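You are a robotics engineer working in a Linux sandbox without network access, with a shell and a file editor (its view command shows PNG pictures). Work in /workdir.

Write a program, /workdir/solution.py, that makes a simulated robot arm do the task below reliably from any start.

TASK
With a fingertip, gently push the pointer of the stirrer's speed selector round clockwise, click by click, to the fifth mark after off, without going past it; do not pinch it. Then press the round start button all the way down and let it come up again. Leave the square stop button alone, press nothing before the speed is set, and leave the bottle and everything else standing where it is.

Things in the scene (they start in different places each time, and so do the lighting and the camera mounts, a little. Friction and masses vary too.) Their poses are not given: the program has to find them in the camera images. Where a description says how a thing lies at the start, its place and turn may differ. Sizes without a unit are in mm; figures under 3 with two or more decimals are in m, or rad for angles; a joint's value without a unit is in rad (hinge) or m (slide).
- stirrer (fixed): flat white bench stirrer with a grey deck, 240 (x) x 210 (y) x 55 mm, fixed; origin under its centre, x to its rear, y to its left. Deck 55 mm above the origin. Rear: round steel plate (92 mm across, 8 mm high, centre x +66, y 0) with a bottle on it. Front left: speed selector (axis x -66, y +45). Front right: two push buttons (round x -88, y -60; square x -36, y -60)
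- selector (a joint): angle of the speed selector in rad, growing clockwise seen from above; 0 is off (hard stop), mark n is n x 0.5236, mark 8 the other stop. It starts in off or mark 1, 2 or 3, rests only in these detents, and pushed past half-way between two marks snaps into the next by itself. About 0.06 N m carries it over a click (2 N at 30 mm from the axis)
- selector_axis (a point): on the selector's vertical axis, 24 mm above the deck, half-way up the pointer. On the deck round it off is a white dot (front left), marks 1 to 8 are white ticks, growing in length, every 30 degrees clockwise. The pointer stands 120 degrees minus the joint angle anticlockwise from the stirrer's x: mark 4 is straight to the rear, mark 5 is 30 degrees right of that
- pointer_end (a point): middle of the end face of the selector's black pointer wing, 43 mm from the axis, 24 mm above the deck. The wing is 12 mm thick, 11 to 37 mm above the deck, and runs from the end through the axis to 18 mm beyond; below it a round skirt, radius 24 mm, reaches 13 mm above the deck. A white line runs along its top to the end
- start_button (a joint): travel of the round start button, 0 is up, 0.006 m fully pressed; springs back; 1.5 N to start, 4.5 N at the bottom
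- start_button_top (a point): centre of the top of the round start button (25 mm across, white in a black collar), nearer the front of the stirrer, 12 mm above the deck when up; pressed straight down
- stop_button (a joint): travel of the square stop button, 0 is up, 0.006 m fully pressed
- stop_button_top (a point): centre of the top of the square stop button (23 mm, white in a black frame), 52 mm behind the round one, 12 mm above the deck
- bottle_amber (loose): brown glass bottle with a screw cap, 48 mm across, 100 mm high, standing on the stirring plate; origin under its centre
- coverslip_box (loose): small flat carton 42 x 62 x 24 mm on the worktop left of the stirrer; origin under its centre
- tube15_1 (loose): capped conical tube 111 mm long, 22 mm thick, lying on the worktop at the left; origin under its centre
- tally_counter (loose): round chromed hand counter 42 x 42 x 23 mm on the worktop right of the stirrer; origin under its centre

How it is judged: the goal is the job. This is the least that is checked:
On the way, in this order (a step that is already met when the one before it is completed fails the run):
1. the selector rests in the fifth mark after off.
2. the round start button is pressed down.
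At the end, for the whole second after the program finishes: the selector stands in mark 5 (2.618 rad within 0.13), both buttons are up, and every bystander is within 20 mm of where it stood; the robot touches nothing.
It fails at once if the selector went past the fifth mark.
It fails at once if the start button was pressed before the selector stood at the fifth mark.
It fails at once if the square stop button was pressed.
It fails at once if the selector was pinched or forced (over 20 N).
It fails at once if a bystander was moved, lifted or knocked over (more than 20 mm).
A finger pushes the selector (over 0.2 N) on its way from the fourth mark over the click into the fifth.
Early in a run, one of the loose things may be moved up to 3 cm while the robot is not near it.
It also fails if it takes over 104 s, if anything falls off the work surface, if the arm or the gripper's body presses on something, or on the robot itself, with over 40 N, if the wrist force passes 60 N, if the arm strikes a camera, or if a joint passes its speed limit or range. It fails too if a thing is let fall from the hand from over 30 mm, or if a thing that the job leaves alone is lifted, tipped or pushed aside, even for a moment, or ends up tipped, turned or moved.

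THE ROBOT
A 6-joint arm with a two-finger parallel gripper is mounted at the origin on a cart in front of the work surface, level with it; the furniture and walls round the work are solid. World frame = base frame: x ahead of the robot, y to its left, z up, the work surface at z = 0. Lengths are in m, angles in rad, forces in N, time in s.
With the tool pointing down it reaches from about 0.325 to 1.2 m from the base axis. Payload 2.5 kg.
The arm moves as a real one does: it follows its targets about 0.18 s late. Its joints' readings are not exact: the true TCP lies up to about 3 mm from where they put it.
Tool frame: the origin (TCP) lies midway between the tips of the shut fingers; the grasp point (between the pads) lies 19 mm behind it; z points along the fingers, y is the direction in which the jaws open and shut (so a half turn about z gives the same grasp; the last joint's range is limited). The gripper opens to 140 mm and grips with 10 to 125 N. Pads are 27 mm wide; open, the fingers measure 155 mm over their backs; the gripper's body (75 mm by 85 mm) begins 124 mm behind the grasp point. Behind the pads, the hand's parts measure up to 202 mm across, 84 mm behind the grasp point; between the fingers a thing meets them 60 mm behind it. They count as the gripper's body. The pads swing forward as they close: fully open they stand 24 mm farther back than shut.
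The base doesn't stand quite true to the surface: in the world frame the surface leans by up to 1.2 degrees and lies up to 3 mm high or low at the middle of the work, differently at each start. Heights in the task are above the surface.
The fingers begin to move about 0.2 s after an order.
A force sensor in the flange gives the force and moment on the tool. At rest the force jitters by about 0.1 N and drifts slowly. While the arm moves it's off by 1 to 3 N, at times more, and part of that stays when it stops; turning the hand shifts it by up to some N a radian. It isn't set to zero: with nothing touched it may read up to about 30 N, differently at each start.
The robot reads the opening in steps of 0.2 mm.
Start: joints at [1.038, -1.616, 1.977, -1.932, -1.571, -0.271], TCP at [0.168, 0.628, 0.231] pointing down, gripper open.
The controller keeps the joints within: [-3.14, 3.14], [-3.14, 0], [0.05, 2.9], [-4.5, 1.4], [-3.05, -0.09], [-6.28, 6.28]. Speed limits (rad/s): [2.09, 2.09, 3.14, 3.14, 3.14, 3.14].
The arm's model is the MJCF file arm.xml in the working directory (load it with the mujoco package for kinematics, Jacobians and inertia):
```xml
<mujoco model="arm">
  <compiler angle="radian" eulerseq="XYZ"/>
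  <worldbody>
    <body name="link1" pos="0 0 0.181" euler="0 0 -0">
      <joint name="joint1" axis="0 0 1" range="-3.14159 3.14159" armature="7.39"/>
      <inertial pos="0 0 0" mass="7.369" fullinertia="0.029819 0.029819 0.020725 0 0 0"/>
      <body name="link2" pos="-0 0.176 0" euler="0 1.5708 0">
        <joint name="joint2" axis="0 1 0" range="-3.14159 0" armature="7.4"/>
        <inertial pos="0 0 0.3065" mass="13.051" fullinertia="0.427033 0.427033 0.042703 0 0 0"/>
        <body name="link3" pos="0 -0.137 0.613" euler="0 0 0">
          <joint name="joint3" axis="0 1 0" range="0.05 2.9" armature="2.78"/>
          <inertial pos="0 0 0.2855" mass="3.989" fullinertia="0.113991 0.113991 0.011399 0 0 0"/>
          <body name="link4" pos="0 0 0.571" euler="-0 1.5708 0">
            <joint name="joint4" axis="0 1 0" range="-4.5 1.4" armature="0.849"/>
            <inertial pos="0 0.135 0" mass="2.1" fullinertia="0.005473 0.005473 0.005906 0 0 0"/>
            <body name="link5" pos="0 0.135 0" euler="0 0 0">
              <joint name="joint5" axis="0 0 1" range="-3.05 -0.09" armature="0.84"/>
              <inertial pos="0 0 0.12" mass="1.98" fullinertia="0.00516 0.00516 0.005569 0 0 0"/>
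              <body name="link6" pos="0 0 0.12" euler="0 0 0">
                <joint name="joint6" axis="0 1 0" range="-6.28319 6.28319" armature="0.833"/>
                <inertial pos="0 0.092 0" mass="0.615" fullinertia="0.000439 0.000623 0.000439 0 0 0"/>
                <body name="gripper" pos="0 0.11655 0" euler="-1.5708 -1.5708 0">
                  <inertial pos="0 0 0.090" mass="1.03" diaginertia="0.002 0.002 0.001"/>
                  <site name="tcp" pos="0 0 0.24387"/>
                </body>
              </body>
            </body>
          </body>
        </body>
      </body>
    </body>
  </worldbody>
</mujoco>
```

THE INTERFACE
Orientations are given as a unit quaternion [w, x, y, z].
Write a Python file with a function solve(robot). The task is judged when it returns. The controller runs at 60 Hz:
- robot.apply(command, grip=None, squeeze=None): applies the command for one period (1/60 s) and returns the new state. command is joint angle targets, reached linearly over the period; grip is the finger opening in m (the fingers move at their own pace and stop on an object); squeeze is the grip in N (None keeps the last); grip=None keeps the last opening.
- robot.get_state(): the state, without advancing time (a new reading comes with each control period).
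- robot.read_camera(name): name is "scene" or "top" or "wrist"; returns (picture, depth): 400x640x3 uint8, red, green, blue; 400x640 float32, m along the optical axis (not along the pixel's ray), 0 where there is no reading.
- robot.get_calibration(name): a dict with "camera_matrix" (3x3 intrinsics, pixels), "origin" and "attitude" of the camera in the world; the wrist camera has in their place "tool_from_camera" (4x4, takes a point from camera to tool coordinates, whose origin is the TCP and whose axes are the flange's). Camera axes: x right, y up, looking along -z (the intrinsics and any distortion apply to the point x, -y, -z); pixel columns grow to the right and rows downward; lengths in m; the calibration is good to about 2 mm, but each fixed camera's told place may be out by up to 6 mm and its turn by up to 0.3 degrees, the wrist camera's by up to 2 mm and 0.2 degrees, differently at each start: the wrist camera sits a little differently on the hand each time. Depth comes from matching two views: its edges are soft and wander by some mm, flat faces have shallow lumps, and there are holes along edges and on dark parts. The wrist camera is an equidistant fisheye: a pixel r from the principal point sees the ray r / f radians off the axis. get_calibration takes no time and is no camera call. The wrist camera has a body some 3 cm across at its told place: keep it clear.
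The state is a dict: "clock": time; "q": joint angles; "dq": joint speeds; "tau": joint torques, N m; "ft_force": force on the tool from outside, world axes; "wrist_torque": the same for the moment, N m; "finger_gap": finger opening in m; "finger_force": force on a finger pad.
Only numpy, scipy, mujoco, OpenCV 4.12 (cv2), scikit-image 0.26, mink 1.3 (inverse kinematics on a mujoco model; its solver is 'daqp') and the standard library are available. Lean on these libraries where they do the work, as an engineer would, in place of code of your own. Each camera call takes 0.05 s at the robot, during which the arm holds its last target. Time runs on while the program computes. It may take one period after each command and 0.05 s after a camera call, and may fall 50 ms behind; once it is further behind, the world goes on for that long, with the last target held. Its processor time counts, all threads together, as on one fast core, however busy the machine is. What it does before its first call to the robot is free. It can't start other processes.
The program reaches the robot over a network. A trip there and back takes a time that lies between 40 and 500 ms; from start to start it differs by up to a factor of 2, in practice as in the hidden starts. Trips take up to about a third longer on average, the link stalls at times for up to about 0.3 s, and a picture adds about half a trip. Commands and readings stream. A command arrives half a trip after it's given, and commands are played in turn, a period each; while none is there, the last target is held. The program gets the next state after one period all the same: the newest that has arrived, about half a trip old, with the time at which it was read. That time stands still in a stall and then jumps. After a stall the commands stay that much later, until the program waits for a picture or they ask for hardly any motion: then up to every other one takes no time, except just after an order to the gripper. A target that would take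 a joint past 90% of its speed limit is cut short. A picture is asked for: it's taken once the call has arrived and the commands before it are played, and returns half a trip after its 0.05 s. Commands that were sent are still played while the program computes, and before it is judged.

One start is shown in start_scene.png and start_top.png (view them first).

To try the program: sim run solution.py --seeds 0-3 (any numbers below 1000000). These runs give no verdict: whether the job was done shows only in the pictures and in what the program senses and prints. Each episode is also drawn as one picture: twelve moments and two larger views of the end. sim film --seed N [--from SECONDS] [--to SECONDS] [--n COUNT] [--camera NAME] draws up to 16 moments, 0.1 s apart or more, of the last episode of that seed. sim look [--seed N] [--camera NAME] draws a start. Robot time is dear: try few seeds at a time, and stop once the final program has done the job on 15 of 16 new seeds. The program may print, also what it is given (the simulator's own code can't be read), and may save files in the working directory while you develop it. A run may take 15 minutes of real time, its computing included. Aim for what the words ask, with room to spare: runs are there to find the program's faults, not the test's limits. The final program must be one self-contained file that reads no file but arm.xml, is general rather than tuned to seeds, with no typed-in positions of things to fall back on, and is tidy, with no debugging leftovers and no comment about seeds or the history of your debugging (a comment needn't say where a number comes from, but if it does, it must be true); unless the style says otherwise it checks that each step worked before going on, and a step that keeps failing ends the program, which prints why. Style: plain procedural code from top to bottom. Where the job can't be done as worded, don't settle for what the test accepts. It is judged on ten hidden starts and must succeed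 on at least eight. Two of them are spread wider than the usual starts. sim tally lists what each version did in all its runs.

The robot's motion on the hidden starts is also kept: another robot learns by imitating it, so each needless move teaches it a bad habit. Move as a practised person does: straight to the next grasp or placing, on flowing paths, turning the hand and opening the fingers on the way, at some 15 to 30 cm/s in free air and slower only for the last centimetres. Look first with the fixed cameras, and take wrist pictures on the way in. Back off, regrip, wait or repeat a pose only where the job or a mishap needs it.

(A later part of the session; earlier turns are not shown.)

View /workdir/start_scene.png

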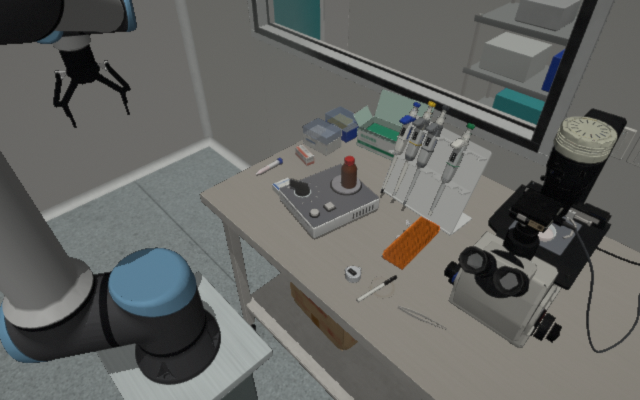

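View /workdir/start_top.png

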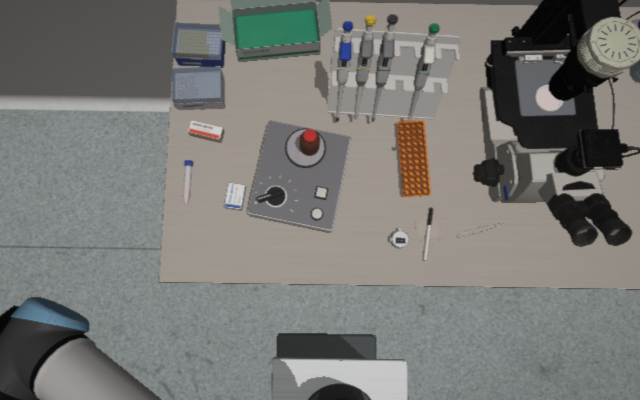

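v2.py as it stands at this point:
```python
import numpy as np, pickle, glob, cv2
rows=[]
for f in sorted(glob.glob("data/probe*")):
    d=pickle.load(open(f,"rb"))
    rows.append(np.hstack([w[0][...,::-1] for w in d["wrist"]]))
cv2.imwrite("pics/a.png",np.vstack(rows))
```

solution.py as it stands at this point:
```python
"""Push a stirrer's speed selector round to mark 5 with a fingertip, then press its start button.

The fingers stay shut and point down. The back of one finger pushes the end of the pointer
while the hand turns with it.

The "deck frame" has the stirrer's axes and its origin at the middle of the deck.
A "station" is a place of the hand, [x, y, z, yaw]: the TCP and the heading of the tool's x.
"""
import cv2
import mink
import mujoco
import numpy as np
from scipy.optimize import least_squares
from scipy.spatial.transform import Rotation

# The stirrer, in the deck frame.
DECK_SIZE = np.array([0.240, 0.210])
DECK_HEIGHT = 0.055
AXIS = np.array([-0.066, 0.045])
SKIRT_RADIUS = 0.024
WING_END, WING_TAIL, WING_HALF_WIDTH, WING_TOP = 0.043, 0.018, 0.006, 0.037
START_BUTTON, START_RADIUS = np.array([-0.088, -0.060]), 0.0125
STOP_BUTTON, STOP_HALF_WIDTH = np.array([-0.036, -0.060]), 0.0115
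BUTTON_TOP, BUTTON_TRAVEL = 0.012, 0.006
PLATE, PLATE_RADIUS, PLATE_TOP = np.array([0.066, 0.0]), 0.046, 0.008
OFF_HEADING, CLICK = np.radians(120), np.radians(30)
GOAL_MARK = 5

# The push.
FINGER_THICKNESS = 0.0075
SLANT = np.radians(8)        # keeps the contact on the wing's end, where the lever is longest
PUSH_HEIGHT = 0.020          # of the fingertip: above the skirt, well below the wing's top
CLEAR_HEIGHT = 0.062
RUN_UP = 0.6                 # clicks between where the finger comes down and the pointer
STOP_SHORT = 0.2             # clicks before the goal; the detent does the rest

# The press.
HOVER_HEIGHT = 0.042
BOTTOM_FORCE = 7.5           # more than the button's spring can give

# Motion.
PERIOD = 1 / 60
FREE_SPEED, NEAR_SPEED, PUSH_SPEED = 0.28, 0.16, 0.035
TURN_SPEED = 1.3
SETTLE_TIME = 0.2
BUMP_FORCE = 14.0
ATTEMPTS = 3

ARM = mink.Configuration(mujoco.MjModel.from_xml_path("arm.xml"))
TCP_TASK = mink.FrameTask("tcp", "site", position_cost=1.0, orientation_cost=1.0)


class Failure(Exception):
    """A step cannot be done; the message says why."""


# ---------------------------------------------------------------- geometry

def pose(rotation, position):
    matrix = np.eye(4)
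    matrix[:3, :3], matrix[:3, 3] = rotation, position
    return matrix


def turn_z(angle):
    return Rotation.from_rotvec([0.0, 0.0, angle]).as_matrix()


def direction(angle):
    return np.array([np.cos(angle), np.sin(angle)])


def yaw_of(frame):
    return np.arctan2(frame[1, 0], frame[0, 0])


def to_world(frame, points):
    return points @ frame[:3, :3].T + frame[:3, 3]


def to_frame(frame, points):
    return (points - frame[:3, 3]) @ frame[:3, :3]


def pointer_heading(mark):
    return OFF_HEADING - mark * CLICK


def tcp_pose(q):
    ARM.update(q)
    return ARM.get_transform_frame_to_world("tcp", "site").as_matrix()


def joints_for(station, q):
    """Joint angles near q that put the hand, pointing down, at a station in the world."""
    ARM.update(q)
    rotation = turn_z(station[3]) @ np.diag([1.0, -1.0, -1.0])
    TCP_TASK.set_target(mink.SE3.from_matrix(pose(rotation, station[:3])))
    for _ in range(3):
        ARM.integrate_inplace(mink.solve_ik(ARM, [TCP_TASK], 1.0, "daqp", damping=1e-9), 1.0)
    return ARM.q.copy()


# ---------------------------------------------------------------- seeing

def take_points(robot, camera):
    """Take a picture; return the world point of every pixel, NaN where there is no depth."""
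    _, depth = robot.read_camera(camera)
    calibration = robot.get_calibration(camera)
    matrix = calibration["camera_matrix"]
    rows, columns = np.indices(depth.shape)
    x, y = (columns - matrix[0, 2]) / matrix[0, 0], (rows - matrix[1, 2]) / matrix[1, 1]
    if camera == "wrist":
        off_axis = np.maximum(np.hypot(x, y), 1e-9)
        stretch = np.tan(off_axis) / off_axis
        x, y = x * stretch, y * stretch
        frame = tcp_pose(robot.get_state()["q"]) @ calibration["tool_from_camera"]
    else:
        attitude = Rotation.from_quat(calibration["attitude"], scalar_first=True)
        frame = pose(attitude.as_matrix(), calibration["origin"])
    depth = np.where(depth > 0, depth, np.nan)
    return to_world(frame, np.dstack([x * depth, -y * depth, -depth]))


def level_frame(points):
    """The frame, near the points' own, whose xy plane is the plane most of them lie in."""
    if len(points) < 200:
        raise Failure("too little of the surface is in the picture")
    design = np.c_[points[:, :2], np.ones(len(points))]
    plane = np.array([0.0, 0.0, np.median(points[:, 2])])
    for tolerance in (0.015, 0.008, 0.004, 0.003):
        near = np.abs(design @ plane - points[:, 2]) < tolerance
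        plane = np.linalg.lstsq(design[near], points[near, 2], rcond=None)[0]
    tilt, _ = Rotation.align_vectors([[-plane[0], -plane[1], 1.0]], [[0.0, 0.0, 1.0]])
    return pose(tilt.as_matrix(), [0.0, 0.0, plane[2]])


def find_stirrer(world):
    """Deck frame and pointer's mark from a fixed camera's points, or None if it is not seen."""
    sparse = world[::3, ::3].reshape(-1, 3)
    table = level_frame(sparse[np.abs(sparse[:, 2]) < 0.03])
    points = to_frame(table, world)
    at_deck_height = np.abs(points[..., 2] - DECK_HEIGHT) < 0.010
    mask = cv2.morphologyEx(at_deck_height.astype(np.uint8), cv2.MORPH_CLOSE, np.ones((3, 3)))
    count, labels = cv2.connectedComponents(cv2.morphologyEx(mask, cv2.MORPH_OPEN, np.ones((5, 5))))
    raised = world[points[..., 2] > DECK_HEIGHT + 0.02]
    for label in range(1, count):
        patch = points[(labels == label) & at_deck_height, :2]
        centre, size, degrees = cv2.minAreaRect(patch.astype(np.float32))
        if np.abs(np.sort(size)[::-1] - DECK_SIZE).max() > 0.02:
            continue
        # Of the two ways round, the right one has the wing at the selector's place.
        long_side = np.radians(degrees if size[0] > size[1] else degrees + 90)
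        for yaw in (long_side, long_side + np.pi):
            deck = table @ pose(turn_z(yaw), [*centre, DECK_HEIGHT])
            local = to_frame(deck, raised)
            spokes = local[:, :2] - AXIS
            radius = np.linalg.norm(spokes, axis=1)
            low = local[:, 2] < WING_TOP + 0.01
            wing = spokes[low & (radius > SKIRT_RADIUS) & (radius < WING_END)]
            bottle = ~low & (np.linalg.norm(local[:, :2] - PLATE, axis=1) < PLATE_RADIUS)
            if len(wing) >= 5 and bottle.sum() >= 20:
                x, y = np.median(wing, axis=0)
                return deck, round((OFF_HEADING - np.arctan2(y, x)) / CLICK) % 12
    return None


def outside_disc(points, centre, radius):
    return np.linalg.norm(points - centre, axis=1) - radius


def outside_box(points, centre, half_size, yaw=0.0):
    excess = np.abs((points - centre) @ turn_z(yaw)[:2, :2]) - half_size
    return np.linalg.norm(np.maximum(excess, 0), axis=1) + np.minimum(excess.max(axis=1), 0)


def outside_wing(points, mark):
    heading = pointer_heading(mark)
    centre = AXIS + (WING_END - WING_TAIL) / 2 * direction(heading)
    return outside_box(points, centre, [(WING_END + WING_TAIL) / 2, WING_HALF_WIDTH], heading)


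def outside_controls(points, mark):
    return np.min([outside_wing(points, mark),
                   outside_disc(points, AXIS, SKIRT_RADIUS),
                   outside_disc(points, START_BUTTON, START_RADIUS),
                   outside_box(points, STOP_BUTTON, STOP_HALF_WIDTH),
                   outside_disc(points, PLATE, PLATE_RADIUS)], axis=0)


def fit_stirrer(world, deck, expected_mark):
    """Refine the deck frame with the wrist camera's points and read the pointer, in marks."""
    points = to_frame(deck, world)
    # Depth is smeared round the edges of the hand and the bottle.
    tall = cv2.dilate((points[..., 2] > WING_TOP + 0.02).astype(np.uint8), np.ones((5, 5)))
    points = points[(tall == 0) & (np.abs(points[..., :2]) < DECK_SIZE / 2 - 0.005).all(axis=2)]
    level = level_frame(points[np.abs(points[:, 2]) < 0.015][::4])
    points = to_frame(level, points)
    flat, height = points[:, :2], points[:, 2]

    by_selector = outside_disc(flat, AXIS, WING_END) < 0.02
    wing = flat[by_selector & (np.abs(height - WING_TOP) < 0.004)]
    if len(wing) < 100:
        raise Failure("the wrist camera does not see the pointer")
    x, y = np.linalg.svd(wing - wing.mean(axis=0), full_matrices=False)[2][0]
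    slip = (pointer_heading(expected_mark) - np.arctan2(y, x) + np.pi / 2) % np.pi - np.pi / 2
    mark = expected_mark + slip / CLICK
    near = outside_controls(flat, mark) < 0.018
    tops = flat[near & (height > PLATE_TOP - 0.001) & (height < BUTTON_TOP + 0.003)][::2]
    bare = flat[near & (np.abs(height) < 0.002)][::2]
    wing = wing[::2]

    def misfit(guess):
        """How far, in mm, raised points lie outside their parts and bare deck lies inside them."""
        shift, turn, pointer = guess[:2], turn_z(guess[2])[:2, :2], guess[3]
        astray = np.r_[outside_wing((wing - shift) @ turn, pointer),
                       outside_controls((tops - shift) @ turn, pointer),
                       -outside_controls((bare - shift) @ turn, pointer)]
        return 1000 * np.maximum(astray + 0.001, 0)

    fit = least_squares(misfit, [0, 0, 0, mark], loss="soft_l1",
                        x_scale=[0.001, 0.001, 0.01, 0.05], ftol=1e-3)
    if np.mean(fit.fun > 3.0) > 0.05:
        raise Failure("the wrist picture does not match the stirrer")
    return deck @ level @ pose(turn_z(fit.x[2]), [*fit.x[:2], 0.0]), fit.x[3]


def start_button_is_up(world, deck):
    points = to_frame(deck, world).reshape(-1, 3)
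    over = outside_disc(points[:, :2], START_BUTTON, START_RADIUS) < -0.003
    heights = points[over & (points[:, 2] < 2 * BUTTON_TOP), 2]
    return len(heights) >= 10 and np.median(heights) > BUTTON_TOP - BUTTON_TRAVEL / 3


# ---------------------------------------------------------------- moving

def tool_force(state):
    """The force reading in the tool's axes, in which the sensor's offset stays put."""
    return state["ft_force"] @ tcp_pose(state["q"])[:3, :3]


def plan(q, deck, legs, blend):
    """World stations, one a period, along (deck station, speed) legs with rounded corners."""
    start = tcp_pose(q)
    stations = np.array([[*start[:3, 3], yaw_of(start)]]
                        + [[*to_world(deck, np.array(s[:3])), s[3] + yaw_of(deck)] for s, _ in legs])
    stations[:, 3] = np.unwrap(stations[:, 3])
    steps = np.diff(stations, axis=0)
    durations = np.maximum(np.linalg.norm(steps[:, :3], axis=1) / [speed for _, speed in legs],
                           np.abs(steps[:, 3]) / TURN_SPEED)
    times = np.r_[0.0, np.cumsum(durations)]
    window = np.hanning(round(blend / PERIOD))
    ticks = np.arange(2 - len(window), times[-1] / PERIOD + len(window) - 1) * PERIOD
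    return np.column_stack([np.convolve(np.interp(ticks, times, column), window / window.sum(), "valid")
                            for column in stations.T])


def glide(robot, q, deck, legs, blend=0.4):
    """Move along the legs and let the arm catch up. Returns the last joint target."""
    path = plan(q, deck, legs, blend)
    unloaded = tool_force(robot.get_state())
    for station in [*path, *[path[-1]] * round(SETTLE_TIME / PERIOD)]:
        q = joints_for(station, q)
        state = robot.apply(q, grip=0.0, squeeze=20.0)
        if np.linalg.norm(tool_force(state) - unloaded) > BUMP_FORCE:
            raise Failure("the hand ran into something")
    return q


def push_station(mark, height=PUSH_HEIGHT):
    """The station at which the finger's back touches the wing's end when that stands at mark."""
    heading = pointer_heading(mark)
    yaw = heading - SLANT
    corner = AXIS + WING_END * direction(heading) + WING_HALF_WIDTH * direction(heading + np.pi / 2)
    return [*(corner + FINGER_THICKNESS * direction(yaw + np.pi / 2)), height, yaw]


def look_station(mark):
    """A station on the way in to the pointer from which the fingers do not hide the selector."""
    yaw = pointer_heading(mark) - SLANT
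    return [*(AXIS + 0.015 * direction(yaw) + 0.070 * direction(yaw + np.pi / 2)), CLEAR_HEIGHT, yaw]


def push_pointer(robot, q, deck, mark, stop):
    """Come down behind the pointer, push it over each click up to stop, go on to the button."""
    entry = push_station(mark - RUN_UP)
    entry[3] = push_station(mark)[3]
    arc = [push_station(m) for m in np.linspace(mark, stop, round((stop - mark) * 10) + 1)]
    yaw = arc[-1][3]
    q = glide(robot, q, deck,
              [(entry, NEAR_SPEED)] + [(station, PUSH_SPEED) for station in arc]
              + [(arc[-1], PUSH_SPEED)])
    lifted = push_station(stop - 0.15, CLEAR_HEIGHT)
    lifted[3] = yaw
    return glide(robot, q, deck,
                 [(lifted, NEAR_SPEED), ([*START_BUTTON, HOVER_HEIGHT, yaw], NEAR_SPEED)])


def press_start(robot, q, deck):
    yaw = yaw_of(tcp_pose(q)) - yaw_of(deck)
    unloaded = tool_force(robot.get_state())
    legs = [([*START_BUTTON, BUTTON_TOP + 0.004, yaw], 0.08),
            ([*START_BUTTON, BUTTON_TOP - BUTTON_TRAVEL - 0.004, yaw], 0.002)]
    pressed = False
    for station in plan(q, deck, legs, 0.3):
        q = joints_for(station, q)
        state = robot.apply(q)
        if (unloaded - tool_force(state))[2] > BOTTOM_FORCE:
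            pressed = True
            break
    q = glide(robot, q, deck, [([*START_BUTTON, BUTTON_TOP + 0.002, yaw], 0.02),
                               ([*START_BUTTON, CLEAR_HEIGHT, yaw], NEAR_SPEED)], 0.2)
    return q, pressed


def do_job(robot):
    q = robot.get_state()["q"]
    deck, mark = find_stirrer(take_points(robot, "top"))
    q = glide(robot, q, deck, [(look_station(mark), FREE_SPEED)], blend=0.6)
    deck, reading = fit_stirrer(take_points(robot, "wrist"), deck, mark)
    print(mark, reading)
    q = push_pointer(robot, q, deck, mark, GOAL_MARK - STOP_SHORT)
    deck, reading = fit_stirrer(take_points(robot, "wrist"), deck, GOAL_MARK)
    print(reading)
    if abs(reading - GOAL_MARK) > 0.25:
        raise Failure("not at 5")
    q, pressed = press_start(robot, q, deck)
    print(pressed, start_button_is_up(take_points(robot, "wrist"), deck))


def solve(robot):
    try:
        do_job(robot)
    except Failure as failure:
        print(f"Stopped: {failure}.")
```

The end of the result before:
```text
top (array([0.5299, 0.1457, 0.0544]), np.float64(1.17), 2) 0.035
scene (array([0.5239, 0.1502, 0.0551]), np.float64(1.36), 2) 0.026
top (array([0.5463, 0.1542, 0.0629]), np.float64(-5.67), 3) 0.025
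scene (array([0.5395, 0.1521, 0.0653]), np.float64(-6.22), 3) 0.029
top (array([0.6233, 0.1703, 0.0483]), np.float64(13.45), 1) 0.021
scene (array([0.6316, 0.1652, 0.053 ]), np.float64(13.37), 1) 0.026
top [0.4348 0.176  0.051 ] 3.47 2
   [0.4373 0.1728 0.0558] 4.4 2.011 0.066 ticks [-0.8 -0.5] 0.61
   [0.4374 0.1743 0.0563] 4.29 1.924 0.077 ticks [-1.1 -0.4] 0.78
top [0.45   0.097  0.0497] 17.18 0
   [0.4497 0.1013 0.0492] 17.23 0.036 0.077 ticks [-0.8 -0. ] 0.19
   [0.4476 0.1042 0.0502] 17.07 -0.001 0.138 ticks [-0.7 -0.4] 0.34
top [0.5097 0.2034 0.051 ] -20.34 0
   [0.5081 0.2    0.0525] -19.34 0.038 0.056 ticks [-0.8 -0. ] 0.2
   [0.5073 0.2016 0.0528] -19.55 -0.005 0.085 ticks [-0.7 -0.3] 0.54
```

```bash
cd /workdir; cat > devtail.py <<'E'


import pickle, time
_solve = solve
_fit = fit_stirrer
REC = dict(log=[], pics=[], fits=[])
def fit_stirrer(*a):
    r = _fit(*a); REC["fits"].append((len(REC["log"]), r)); return r
class Rec:
    def __init__(s, r): s.r = r
    def get_state(s): return s.r.get_state()
    def get_calibration(s, n): return s.r.get_calibration(n)
    def apply(s, q, **k):
        st = s.r.apply(q, **k); REC["log"].append((np.array(q), st)); return st
    def read_camera(s, n):
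        p = s.r.read_camera(n); REC["pics"].append((*p, s.r.get_calibration(n), s.r.get_state(), n)); return p
def solve(robot):
    try: _solve(Rec(robot))
    finally:
        name = f"data/run_{time.time():.3f}.pkl"; print(name)
        pickle.dump(REC, open(name, "wb"))
E
cat solution.py devtail.py > dev.py; sim run dev.py --seeds 3-4
cat > plot.py <<'E'
import solution as S, numpy as np, pickle, sys, cv2
def chart(x,ys,title,w=800,h=300,yl=None,xs=None,ystep=1):
    im=np.full((h,w,3),255,np.uint8); x0,x1=np.min(x),np.max(x)
    y0,y1=yl or (min(np.min(y) for y in ys),max(np.max(y) for y in ys))
    X=lambda v:(35+(v-x0)/(x1-x0+1e-9)*(w-45)); Y=lambda v:(h-20-(v-y0)/(y1-y0+1e-9)*(h-35))
    for g in np.arange(np.ceil(x0/xs)*xs,x1,xs):
        cv2.line(im,(int(X(g)),0),(int(X(g)),h-20),(220,)*3); cv2.putText(im,f"{g:.4g}",(int(X(g))-8,h-5),0,0.4,(0,0,0))
    for g in np.arange(np.ceil(y0/ystep)*ystep,y1,ystep):
        cv2.line(im,(35,int(Y(g))),(w,int(Y(g))),(220,)*3); cv2.putText(im,f"{g:.3g}",(2,int(Y(g))+4),0,0.4,(0,0,0))
    for y,c in zip(ys,[(0,0,255),(0,150,0),(255,0,0),(0,0,0)]):
        cv2.polylines(im,[np.c_[X(x),Y(y)].astype(np.int32)],False,c,1,cv2.LINE_AA)
    cv2.putText(im,title,(40,12),0,0.45,(0,0,0)); return im
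def load(f):
    d=pickle.load(open(f,"rb")); L=d["log"]
    t=np.array([s["clock"] for _,s in L]); F=np.array([S.tool_force(s) for _,s in L])
    P=np.array([S.tcp_pose(s["q"]) for _,s in L]); C=np.array([S.tcp_pose(q) for q,_ in L])
    return d,t,F,P,C
if __name__=="__main__":
  rows=[]
  for f in sys.argv[1:]:
    d,t,F,P,C=load(f)
    (i0,(D0,_)),(i1,(D1,_))=d["fits"][0],d["fits"][-1]
    p=S.to_frame(D0,P[:,:3,3]); ms=np.linspace(-1,6,701); st=np.array([S.push_station(m)[:2] for m in ms])
    mk=ms[np.linalg.norm(p[:,None,:2]-st,axis=2).argmin(1)]
    k=np.where((np.arange(len(t))>i0)&(np.arange(len(t))<i1)&(p[:,2]<0.026))[0]
    z=S.to_frame(D1,P[:,:3,3])[:,2]*1e3; j=np.where((np.arange(len(t))>i1)&(z<19))[0]
    a=chart(t,list((F-F[0]).T),"tool force vs time",w=600,xs=2,ystep=2)
    b=chart(mk[k],list((F[k]-F[k[0]]).T),"vs mark",w=700,xs=0.5)
    c=chart(z[j],list((F[j]-F[i1]).T),"vs z",w=600,xs=1,ystep=2) if len(j) else np.zeros((300,600,3),np.uint8)
    rows.append(np.hstack([a,b,c]))
  cv2.imwrite("pics/a.png",np.vstack(rows))
E
python plot.py data/run_*
```

View /workdir/pics/a.png

```text
seed 3: ran (19.61 s, 0.17 s of it while the program computed)
  peaks (forces smoothed over 0.04 s; joint_speed as a share of its limit): {'wrist_N': 38.09, 'joint_speed': 0.38}
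  printed:
    0 0.03148220045292698
    4.941678909264628
    Stopped: the hand ran into something.
    data/run_1799217872.316.pkl
seed 4: ran (16.76 s, 0.16 s of it while the program computed)
  peaks (forces smoothed over 0.04 s; joint_speed as a share of its limit): {'wrist_N': 37.51, 'joint_speed': 0.3}
  printed:
    2 2.0129973579290485
    4.936528826604748
    Stopped: the hand ran into something.
    data/run_1799217871.115.pkl
seed 3 drawn, picture: /workdir/pics/film_8_3.png
seed 4 drawn, picture: /workdir/pics/film_8_4.png
2 run
```

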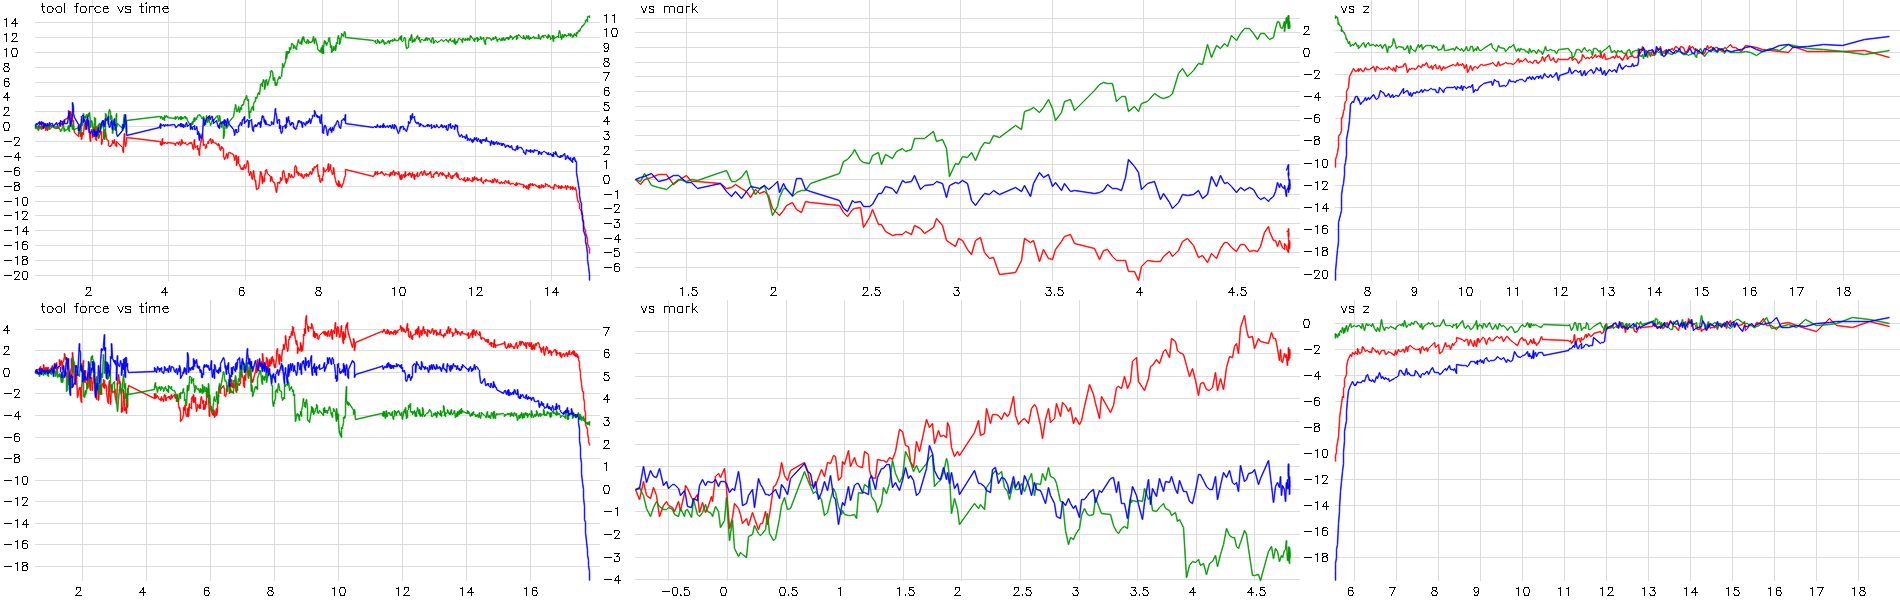

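```bash
cd /workdir; cat > t5.py <<'E'
from plot import *
rows=[]
for f in sys.argv[1:]:
    d,t,F,P,C=load(f); W=np.array([s["ft_force"] for _,s in d["log"]]); M=np.array([s["wrist_torque"] for _,s in d["log"]])
    (i0,(D0,_)),(i1,(D1,_))=d["fits"][0],d["fits"][-1]
    p=S.to_frame(D0,P[:,:3,3]); ms=np.linspace(-1,6,701); st=np.array([S.push_station(m)[:2] for m in ms])
    mk=ms[np.linalg.norm(p[:,None,:2]-st,axis=2).argmin(1)]
    k=np.where((np.arange(len(t))>i0)&(np.arange(len(t))<i1)&(p[:,2]<0.026))[0]
    tau=np.array([s["tau"] for _,s in d["log"]])
    Ft=np.einsum("ni,nij->nj",W-W[k[0]],P[:,:3,:3]); Mt=np.einsum("ni,nij->nj",M-M[k[0]],P[:,:3,:3])/0.244
    rows.append(np.hstack([chart(t,list((W-W[0]).T),"world",w=600,xs=2,yl=(-8,8)),chart(mk[k],list(Ft[k].T),"F vs mark",w=650,xs=0.5),chart(mk[k],list(Mt[k].T[:2]),"M/l vs mark",w=650,xs=0.5)]))
    z=S.to_frame(D1,P[:,:3,3])[:,2]*1e3; zc=S.to_frame(D1,C[:,:3,3])[:,2]*1e3
    print(np.c_[t,zc,z,W[:,2]-W[i1,2]][-70::4].round(2))
cv2.imwrite("pics/a.png",np.vstack(rows))
E
python t5.py data/run_*; sim film --seed 4 --from 4.2 --to 8.5 --n 16 --camera wrist
```

View /workdir/pics/a.png

```text
[[13.88  7.83  9.11  3.34]
 [13.94  7.7   8.99  3.65]
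 [13.99  7.57  8.89  3.64]
 [14.06  7.43  8.77  3.44]
 [14.15  7.3   8.58  3.97]
 [14.22  7.17  8.44  3.82]
 [14.28  7.03  8.3   3.95]
 [14.35  6.9   8.14  4.09]
 [14.43  6.77  7.96  4.24]
 [14.5   6.63  7.83  4.41]
 [14.55  6.5   7.73  4.14]
 [14.59  6.37  7.66  4.03]
 [14.66  6.23  7.53  6.13]
 [14.73  6.17  7.46  9.22]
 [14.8   6.52  7.41 11.83]
 [14.84  7.67  7.37 13.92]
 [14.91  9.    7.31 15.92]
 [14.98 10.33  7.25 19.78]]
[[16.69  6.14  7.46  3.58]
 [16.76  6.    7.34  3.96]
 [16.8   5.87  7.24  3.42]
 [16.87  5.74  7.12  3.62]
 [16.93  5.6   6.99  4.11]
 [17.03  5.47  6.81  4.22]
 [17.1   5.34  6.68  4.07]
 [17.18  5.2   6.52  4.04]
 [17.24  5.07  6.37  4.32]
 [17.29  4.94  6.28  4.23]
 [17.36  4.8   6.14  4.49]
 [17.42  4.67  6.03  4.68]
 [17.47  4.54  5.93  4.59]
 [17.53  4.4   5.83  6.83]
 [17.6   4.4   5.75  9.94]
 [17.67  4.95  5.68 12.91]
 [17.77  6.2   5.59 17.05]
 [17.83  7.54  5.56 19.01]]
picture: /workdir/pics/part_0_4.png
```

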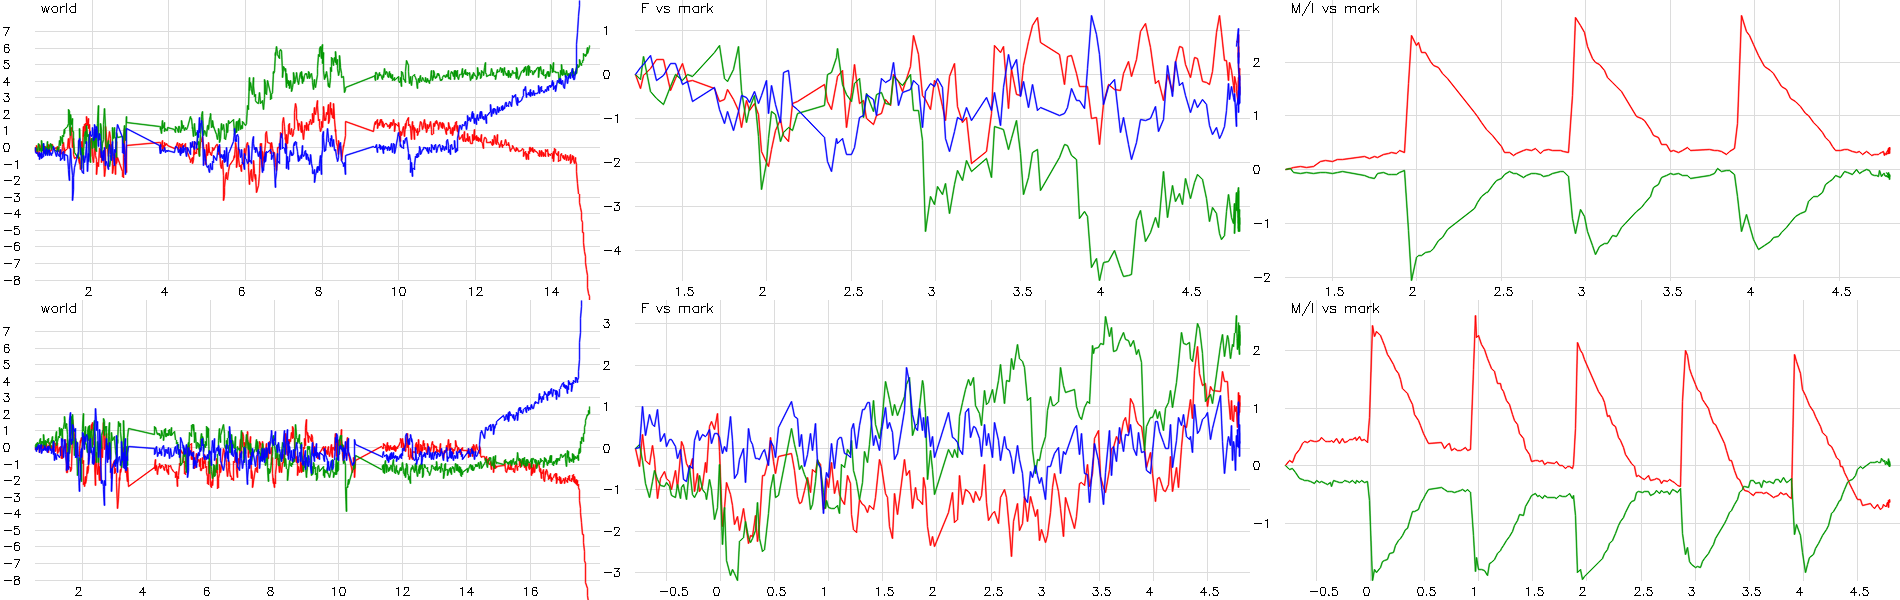

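```bash
cd /workdir; python - <<'E'
s=open("solution.py").read()
head=s[:s.index("# ---------------------------------------------------------------- moving")]
def rep(a,b):
    global head
    assert head.count(a)==1,a
    head=head.replace(a,b)
rep('''The fingers stay shut and point down. The back of one finger pushes the end of the pointer
while the hand turns with it.
''','''A fixed camera finds the stirrer and a wrist picture on the way in refines its place. With the
fingers shut and pointing down, the back of one fingertip pushes the end of the pointer over the
clicks while the hand turns with it. A wrist picture above the start button confirms the mark,
and the button is pressed by feel.
''')
rep("BUTTON_TOP, BUTTON_TRAVEL = 0.012, 0.006\n","BUTTON_TOP, BUTTON_TRAVEL = 0.012, 0.006\nSPRING_START, SPRING_END = 1.5, 4.5\n")
rep(head[head.index("# The push."):head.index("ARM = mink")],'''# The push.
FINGER_THICKNESS = 0.0075
SLANT = np.radians(8)        # keeps the contact on the wing's end, where the lever is longest
PUSH_HEIGHT = 0.020          # of the fingertip: above the skirt, well below the wing's top
CLEAR_HEIGHT = 0.062
RUN_UP = 0.6                 # clicks between where the finger comes down and the pointer
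STOP_SHORT = 0.25            # clicks before the goal; the detent does the rest
PUSH_FARTHER = 0.1           # clicks added after a push that fell short

# The press.
HOVER_HEIGHT = 0.042
HEIGHT_DOUBT = 0.004         # how far the button's top may be from where it was seen
ARM_GIVE = 0.00035           # how much the arm yields to a firm press
BOTTOM_FORCE = 6.5           # more than the button's spring can give
PRESS_TIMEOUT = 10.0

# Motion.
PERIOD = 1 / 60
FREE_SPEED, NEAR_SPEED, PUSH_SPEED = 0.28, 0.16, 0.035
PRESS_SPEED, CREEP_SPEED = 0.006, 0.0003
TURN_SPEED = 1.3
SETTLE_TIME = 0.2
BUMP_FORCE, BUMP_TIME = 12.0, 0.3
ATTEMPTS = 3

''')
rep('''    if len(points) < 200:
        raise Failure("too little of the surface is in the picture")
''','')
rep('''            if len(wing) >= 5 and bottle.sum() >= 20:
                x, y = np.median(wing, axis=0)
                return deck, round((OFF_HEADING - np.arctan2(y, x)) / CLICK) % 12
    return None
''','''            if len(wing) >= 5 and bottle.sum() >= 20:
                x, y = np.median(wing, axis=0)
                return deck, round((OFF_HEADING - np.arctan2(y, x)) / CLICK)
    return None


def survey(robot):
    for camera in ("top", "scene") * ATTEMPTS:
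        found = find_stirrer(take_points(robot, camera))
        if found:
            return found
    raise Failure("the fixed cameras do not find the stirrer")
''')
rep("        # Of the two ways round, the right one has the wing at the selector's place.\n","        # Of the two ways round, the right one has the wing and the bottle in their places.\n")
rep('''    """Refine the deck frame with the wrist camera's points and read the pointer, in marks."""''',
    '''    """Refined deck frame and pointer's mark from the wrist camera's points, or None if no match."""''')
rep('''    level = level_frame(points[np.abs(points[:, 2]) < 0.015][::4])
''','''    surface = points[np.abs(points[:, 2]) < 0.015]
    if len(surface) < 1000:
        return None
    level = level_frame(surface[::4])
''')
rep('''        raise Failure("the wrist camera does not see the pointer")
''','''        return None
''')
rep('''        raise Failure("the wrist picture does not match the stirrer")
    return deck @ level @ pose(turn_z(fit.x[2]), [*fit.x[:2], 0.0]), fit.x[3]
''','''        return None
    return deck @ level @ pose(turn_z(fit.x[2]), [*fit.x[:2], 0.0]), round(fit.x[3])


def look_closely(robot, deck, expected_mark):
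    for _ in range(ATTEMPTS):
        found = fit_stirrer(take_points(robot, "wrist"), deck, expected_mark)
        if found:
            return found
    raise Failure("the wrist pictures do not match the stirrer")
''')
rep('''def start_button_is_up(world, deck):
    points = to_frame(deck, world).reshape(-1, 3)
''','''def start_button_is_up(robot, deck):
    points = to_frame(deck, take_points(robot, "wrist")).reshape(-1, 3)
''')
tail='''# ---------------------------------------------------------------- moving

def plan(q, deck, legs, blend):
    """World stations, one a period, along (deck station, speed) legs; corners take blend seconds."""
    start = tcp_pose(q)
    stations = [[*start[:3, 3], yaw_of(start)]]
    stations += [[*to_world(deck, np.array(goal[:3])), goal[3] + yaw_of(deck)] for goal, _ in legs]
    stations = np.array(stations)
    stations[:, 3] = np.unwrap(stations[:, 3])
    steps = np.diff(stations, axis=0)
    durations = np.maximum(np.linalg.norm(steps[:, :3], axis=1) / [speed for _, speed in legs],
                           np.abs(steps[:, 3]) / TURN_SPEED)
    times = np.r_[0.0, np.cumsum(durations)]
    window = np.hanning(round(blend / PERIOD))
    window /= window.sum()
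    ticks = np.arange(2 - len(window), times[-1] / PERIOD + len(window) - 1) * PERIOD
    return np.column_stack([np.convolve(np.interp(ticks, times, column), window, "valid")
                            for column in stations.T])


def glide(robot, q, deck, legs, blend=0.4, bump_force=BUMP_FORCE):
    """Move along the legs, fingers shut, and let the arm catch up. Returns the last joint target."""
    path = plan(q, deck, legs, blend)
    targets, forces = [], []
    for station in [*path, *[path[-1]] * round(SETTLE_TIME / PERIOD)]:
        q = joints_for(station, q)
        targets.append(q)
        forces.append(robot.apply(q, grip=0.0, squeeze=20.0)["ft_force"])
        # The sensor's offset wanders as the arm moves, so only a sudden change counts.
        earlier = forces[-round(BUMP_TIME / PERIOD):][0]
        if np.linalg.norm(forces[-1] - earlier) > bump_force:
            for target in reversed(targets[-round(1.5 / PERIOD):]):
                robot.apply(target)
            raise Failure("the hand ran into something and has backed off")
    return q


def look_station(mark):
    """A station on the way in to the pointer from which the fingers do not hide the selector."""
    yaw = pointer_heading(mark) - SLANT
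    place = AXIS + 0.015 * direction(yaw) + 0.070 * direction(yaw + np.pi / 2)
    return [*place, CLEAR_HEIGHT, yaw]


def push_station(mark):
    """The station at which the finger's back touches the wing's end when that stands at mark."""
    heading = pointer_heading(mark)
    yaw = heading - SLANT
    corner = AXIS + WING_END * direction(heading) + WING_HALF_WIDTH * direction(heading + np.pi / 2)
    return [*(corner + FINGER_THICKNESS * direction(yaw + np.pi / 2)), PUSH_HEIGHT, yaw]


def push_pointer(robot, q, deck, mark, stop):
    """Come down behind the pointer, push it over each click up to stop, go on above the button."""
    arc = [push_station(m) for m in np.linspace(mark, stop, round((stop - mark) * 10) + 1)]
    entry = [*push_station(mark - RUN_UP)[:3], arc[0][3]]
    x, y, _, yaw = arc[-1]
    legs = [(entry, NEAR_SPEED)] + [(station, PUSH_SPEED) for station in arc]
    legs += [([x, y, PUSH_HEIGHT + 0.004, yaw], PUSH_SPEED),
             ([x, y, CLEAR_HEIGHT, yaw], NEAR_SPEED),
             ([*START_BUTTON, HOVER_HEIGHT, yaw], NEAR_SPEED)]
    return glide(robot, q, deck, legs)


def feel_button(heights, forces):
    """Height of the button's top and the present push on it, from the readings on the way down.

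    The spring's step and ramp are fitted to the readings. Before the touch, the top comes out
    at the lowest height reached so far.
    """
    heights, forces = np.array(heights), np.array(forces)
    tops = np.arange(heights.min() - 0.00005, BUTTON_TOP + HEIGHT_DOUBT + 0.002, 0.00005)
    if len(tops) == 0:
        return heights.min(), 0.0
    depths = tops[:, None] - heights
    spring = (depths > 0) * (SPRING_START + (SPRING_END - SPRING_START) * depths / BUTTON_TRAVEL)
    best = np.argmin(np.var(forces - spring, axis=1))
    return tops[best], np.median(forces[-3:]) - np.median(forces - spring[best])


def press_start(robot, q, deck):
    """Press the start button and lift off it. Returns the joint target and whether it bottomed.

    The readings come too late to stop on the hard bottom, so the target is never sent much more
    than the button's travel below the top as it has been felt.
    """
    yaw = yaw_of(tcp_pose(q)) - yaw_of(deck)
    legs = [([*START_BUTTON, BUTTON_TOP + HEIGHT_DOUBT + 0.001, yaw], NEAR_SPEED / 2),
            ([*START_BUTTON, BUTTON_TOP - BUTTON_TRAVEL - HEIGHT_DOUBT, yaw], PRESS_SPEED)]
    path = plan(q, deck, legs, blend=0.3)
    path_heights = to_frame(deck, path[:, :3])[:, 2]
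    step, creep, top, bottomed = 0, 0.0, BUTTON_TOP + HEIGHT_DOUBT, False
    heights, forces = [], []
    for _ in range(round(PRESS_TIMEOUT / PERIOD)):
        q = joints_for(path[step], q)
        state = robot.apply(q)
        height = to_frame(deck, tcp_pose(state["q"])[:3, 3])[2]
        if height < BUTTON_TOP + 2 * HEIGHT_DOUBT:
            heights.append(height)
            forces.append(state["ft_force"][2])
            top, push = feel_button(heights, forces)
            if push > BOTTOM_FORCE:
                bottomed = top - height > 0.9 * BUTTON_TRAVEL
                break
        floor = top - BUTTON_TRAVEL - ARM_GIVE - creep
        if step + 1 < len(path) and path_heights[step + 1] > floor - PRESS_SPEED * PERIOD / 2:
            step += 1
        elif height - path_heights[step] < ARM_GIVE:
            creep += CREEP_SPEED * PERIOD
    legs = [([*START_BUTTON, BUTTON_TOP + 0.002, yaw], PUSH_SPEED),
            ([*START_BUTTON, CLEAR_HEIGHT, yaw], NEAR_SPEED)]
    return glide(robot, q, deck, legs, blend=0.25, bump_force=np.inf), bottomed


# ---------------------------------------------------------------- the job

def do_job(robot):
    q = robot.get_state()["q"]
    deck, mark = survey(robot)

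    stop = GOAL_MARK - STOP_SHORT
    for _ in range(ATTEMPTS):
        if not 0 <= mark < GOAL_MARK:
            raise Failure(f"the pointer is at mark {mark}, which is not before mark {GOAL_MARK}")
        q = glide(robot, q, deck, [(look_station(mark), FREE_SPEED)], blend=0.6)
        expected = mark
        deck, mark = look_closely(robot, deck, expected)
        if mark != expected:
            continue
        print(f"Pushing the pointer from mark {mark}.")
        q = push_pointer(robot, q, deck, mark, stop)
        deck, mark = look_closely(robot, deck, GOAL_MARK)
        if mark == GOAL_MARK:
            break
        stop += PUSH_FARTHER
    else:
        raise Failure(f"the pointer is at mark {mark} after {ATTEMPTS} attempts")
    print(f"The pointer rests at mark {mark}.")

    for _ in range(ATTEMPTS):
        q, bottomed = press_start(robot, q, deck)
        if bottomed:
            break
        print("The start button was not felt to reach the bottom.")
        deck, _ = look_closely(robot, deck, GOAL_MARK)
    else:
        raise Failure("the start button does not go all the way down")
    if not any(start_button_is_up(robot, deck) for _ in range(ATTEMPTS)):
        raise Failure("the start button is not seen to be up again")
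    print("The start button went to the bottom and is up again.")


def solve(robot):
    try:
        do_job(robot)
    except Failure as failure:
        print(f"Stopped: {failure}.")
'''
open("solution.py","w").write(head+tail)
E
mkdir -p old; mv data/run_* old/
sed -i 's/S.tool_force(s)/s["ft_force"]/' plot.py
cat > t6.py <<'E'
from plot import *
rows=[]
for f in sys.argv[1:]:
    d,t,W,P,C=load(f); M=np.array([s["wrist_torque"] for _,s in d["log"]])
    (i0,(D0,_)),(i1,(D1,_))=d["fits"][0],d["fits"][-1]
    p=S.to_frame(D0,P[:,:3,3]); ms=np.linspace(-1,6,701); st=np.array([S.push_station(m)[:2] for m in ms])
    mk=ms[np.linalg.norm(p[:,None,:2]-st,axis=2).argmin(1)]
    k=np.where((np.arange(len(t))>i0)&(np.arange(len(t))<i1)&(p[:,2]<0.034))[0]
    Mt=np.einsum("ni,nij->nj",M-M[k[0]],P[:,:3,:3])/0.244
    z=S.to_frame(D1,P[:,:3,3])[:,2]*1e3; zc=S.to_frame(D1,C[:,:3,3])[:,2]*1e3; j=np.where((np.arange(len(t))>i1)&((z<22)|(zc<22)))[0]
    v=np.linalg.norm(np.diff(C[:,:3,3],axis=0),axis=1)*6000
    b=np.median(W[j[(z[j]>14.5)&(z[j]<20)],2])
    rows.append(np.hstack([chart(t[1:],[v],"cmd speed cm/s",w=500,h=220,xs=2,ystep=5),chart(mk[k],list(Mt[k].T[:2]),"M/l vs mark",w=650,h=220,xs=0.5),chart(j/60,[W[j,2]-b,z[j],zc[j]],"Fz,z,zc",w=650,h=220,xs=0.5,ystep=2,yl=(-2,22))]))
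    print(f, "stirrer",D0[:2,3].round(3),np.degrees(S.yaw_of(D0)).round(1),"max mark",mk[k].max().round(2),"zmin",z[j].min().round(2),"Fpk",(W[j,2].max()-b).round(1),"look diff",(1e3*(S.to_world(D1,np.r_[S.AXIS,0])-S.to_world(D0,np.r_[S.AXIS,0]))).round(1), "max dF", max(np.linalg.norm(W[17:i1]-W[:i1-17],axis=1)).round(1))
cv2.imwrite("pics/a.png",np.vstack(rows))
E
cat solution.py devtail.py > dev.py; sim run dev.py --seeds 0-3; python t6.py data/run_*
```

View /workdir/pics/a.png

```text
seed 0: ran (13.64 s, 0.19 s of it while the program computed)
  peaks (forces smoothed over 0.04 s; joint_speed as a share of its limit): {'wrist_N': 11.7, 'joint_speed': 0.25}
  printed:
    Pushing the pointer from mark 3.
    The pointer rests at mark 5.
    The start button went to the bottom and is up again.
    data/run_1799218093.248.pkl
seed 1: ran (16.52 s, 0.17 s of it while the program computed)
  peaks (forces smoothed over 0.04 s; joint_speed as a share of its limit): {'wrist_N': 8.82, 'joint_speed': 0.26}
  printed:
    Pushing the pointer from mark 1.
    The pointer rests at mark 5.
    The start button went to the bottom and is up again.
    data/run_1799218095.703.pkl
seed 2: ran (14.49 s, 0.19 s of it while the program computed)
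  peaks (forces smoothed over 0.04 s; joint_speed as a share of its limit): {'wrist_N': 11.29, 'joint_speed': 0.28}
  printed:
    Pushing the pointer from mark 2.
    The pointer rests at mark 5.
    The start button went to the bottom and is up again.
    data/run_1799218094.620.pkl
seed 3: ran (17.28 s, 0.23 s of it while the program computed)
  peaks (forces smoothed over 0.04 s; joint_speed as a share of its limit): {'wrist_N': 13.17, 'joint_speed': 0.38}
  printed:
    Pushing the pointer from mark 0.
    The pointer rests at mark 5.
    The start button went to the bottom and is up again.
    data/run_1799218094.378.pkl
seed 0 drawn, picture: /workdir/pics/film_12_0.png
seed 1 drawn, picture: /workdir/pics/film_12_1.png
seed 2 drawn, picture: /workdir/pics/film_12_2.png
seed 3 drawn, picture: /workdir/pics/film_12_3.png
4 run
data/run_1799218093.248.pkl stirrer [0.54  0.152] -5.7 max mark 4.74 zmin 5.57 Fpk 10.7 look diff [-1.3  2.1  0.4] max dF 5.0
data/run_1799218094.378.pkl stirrer [0.527 0.077] 17.1 max mark 4.73 zmin 5.78 Fpk 11.8 look diff [-3.5  1.1  0.8] max dF 5.3
data/run_1799218094.620.pkl stirrer [0.523 0.14 ] 0.9 max mark 4.74 zmin 6.1 Fpk 10.5 look diff [-2.4  3.3 -0.1] max dF 4.2
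data/run_1799218095.703.pkl stirrer [0.626 0.159] 14.1 max mark 4.74 zmin 5.19 Fpk 8.5 look diff [-1.9  4.5  0.7] max dF 5.5
```

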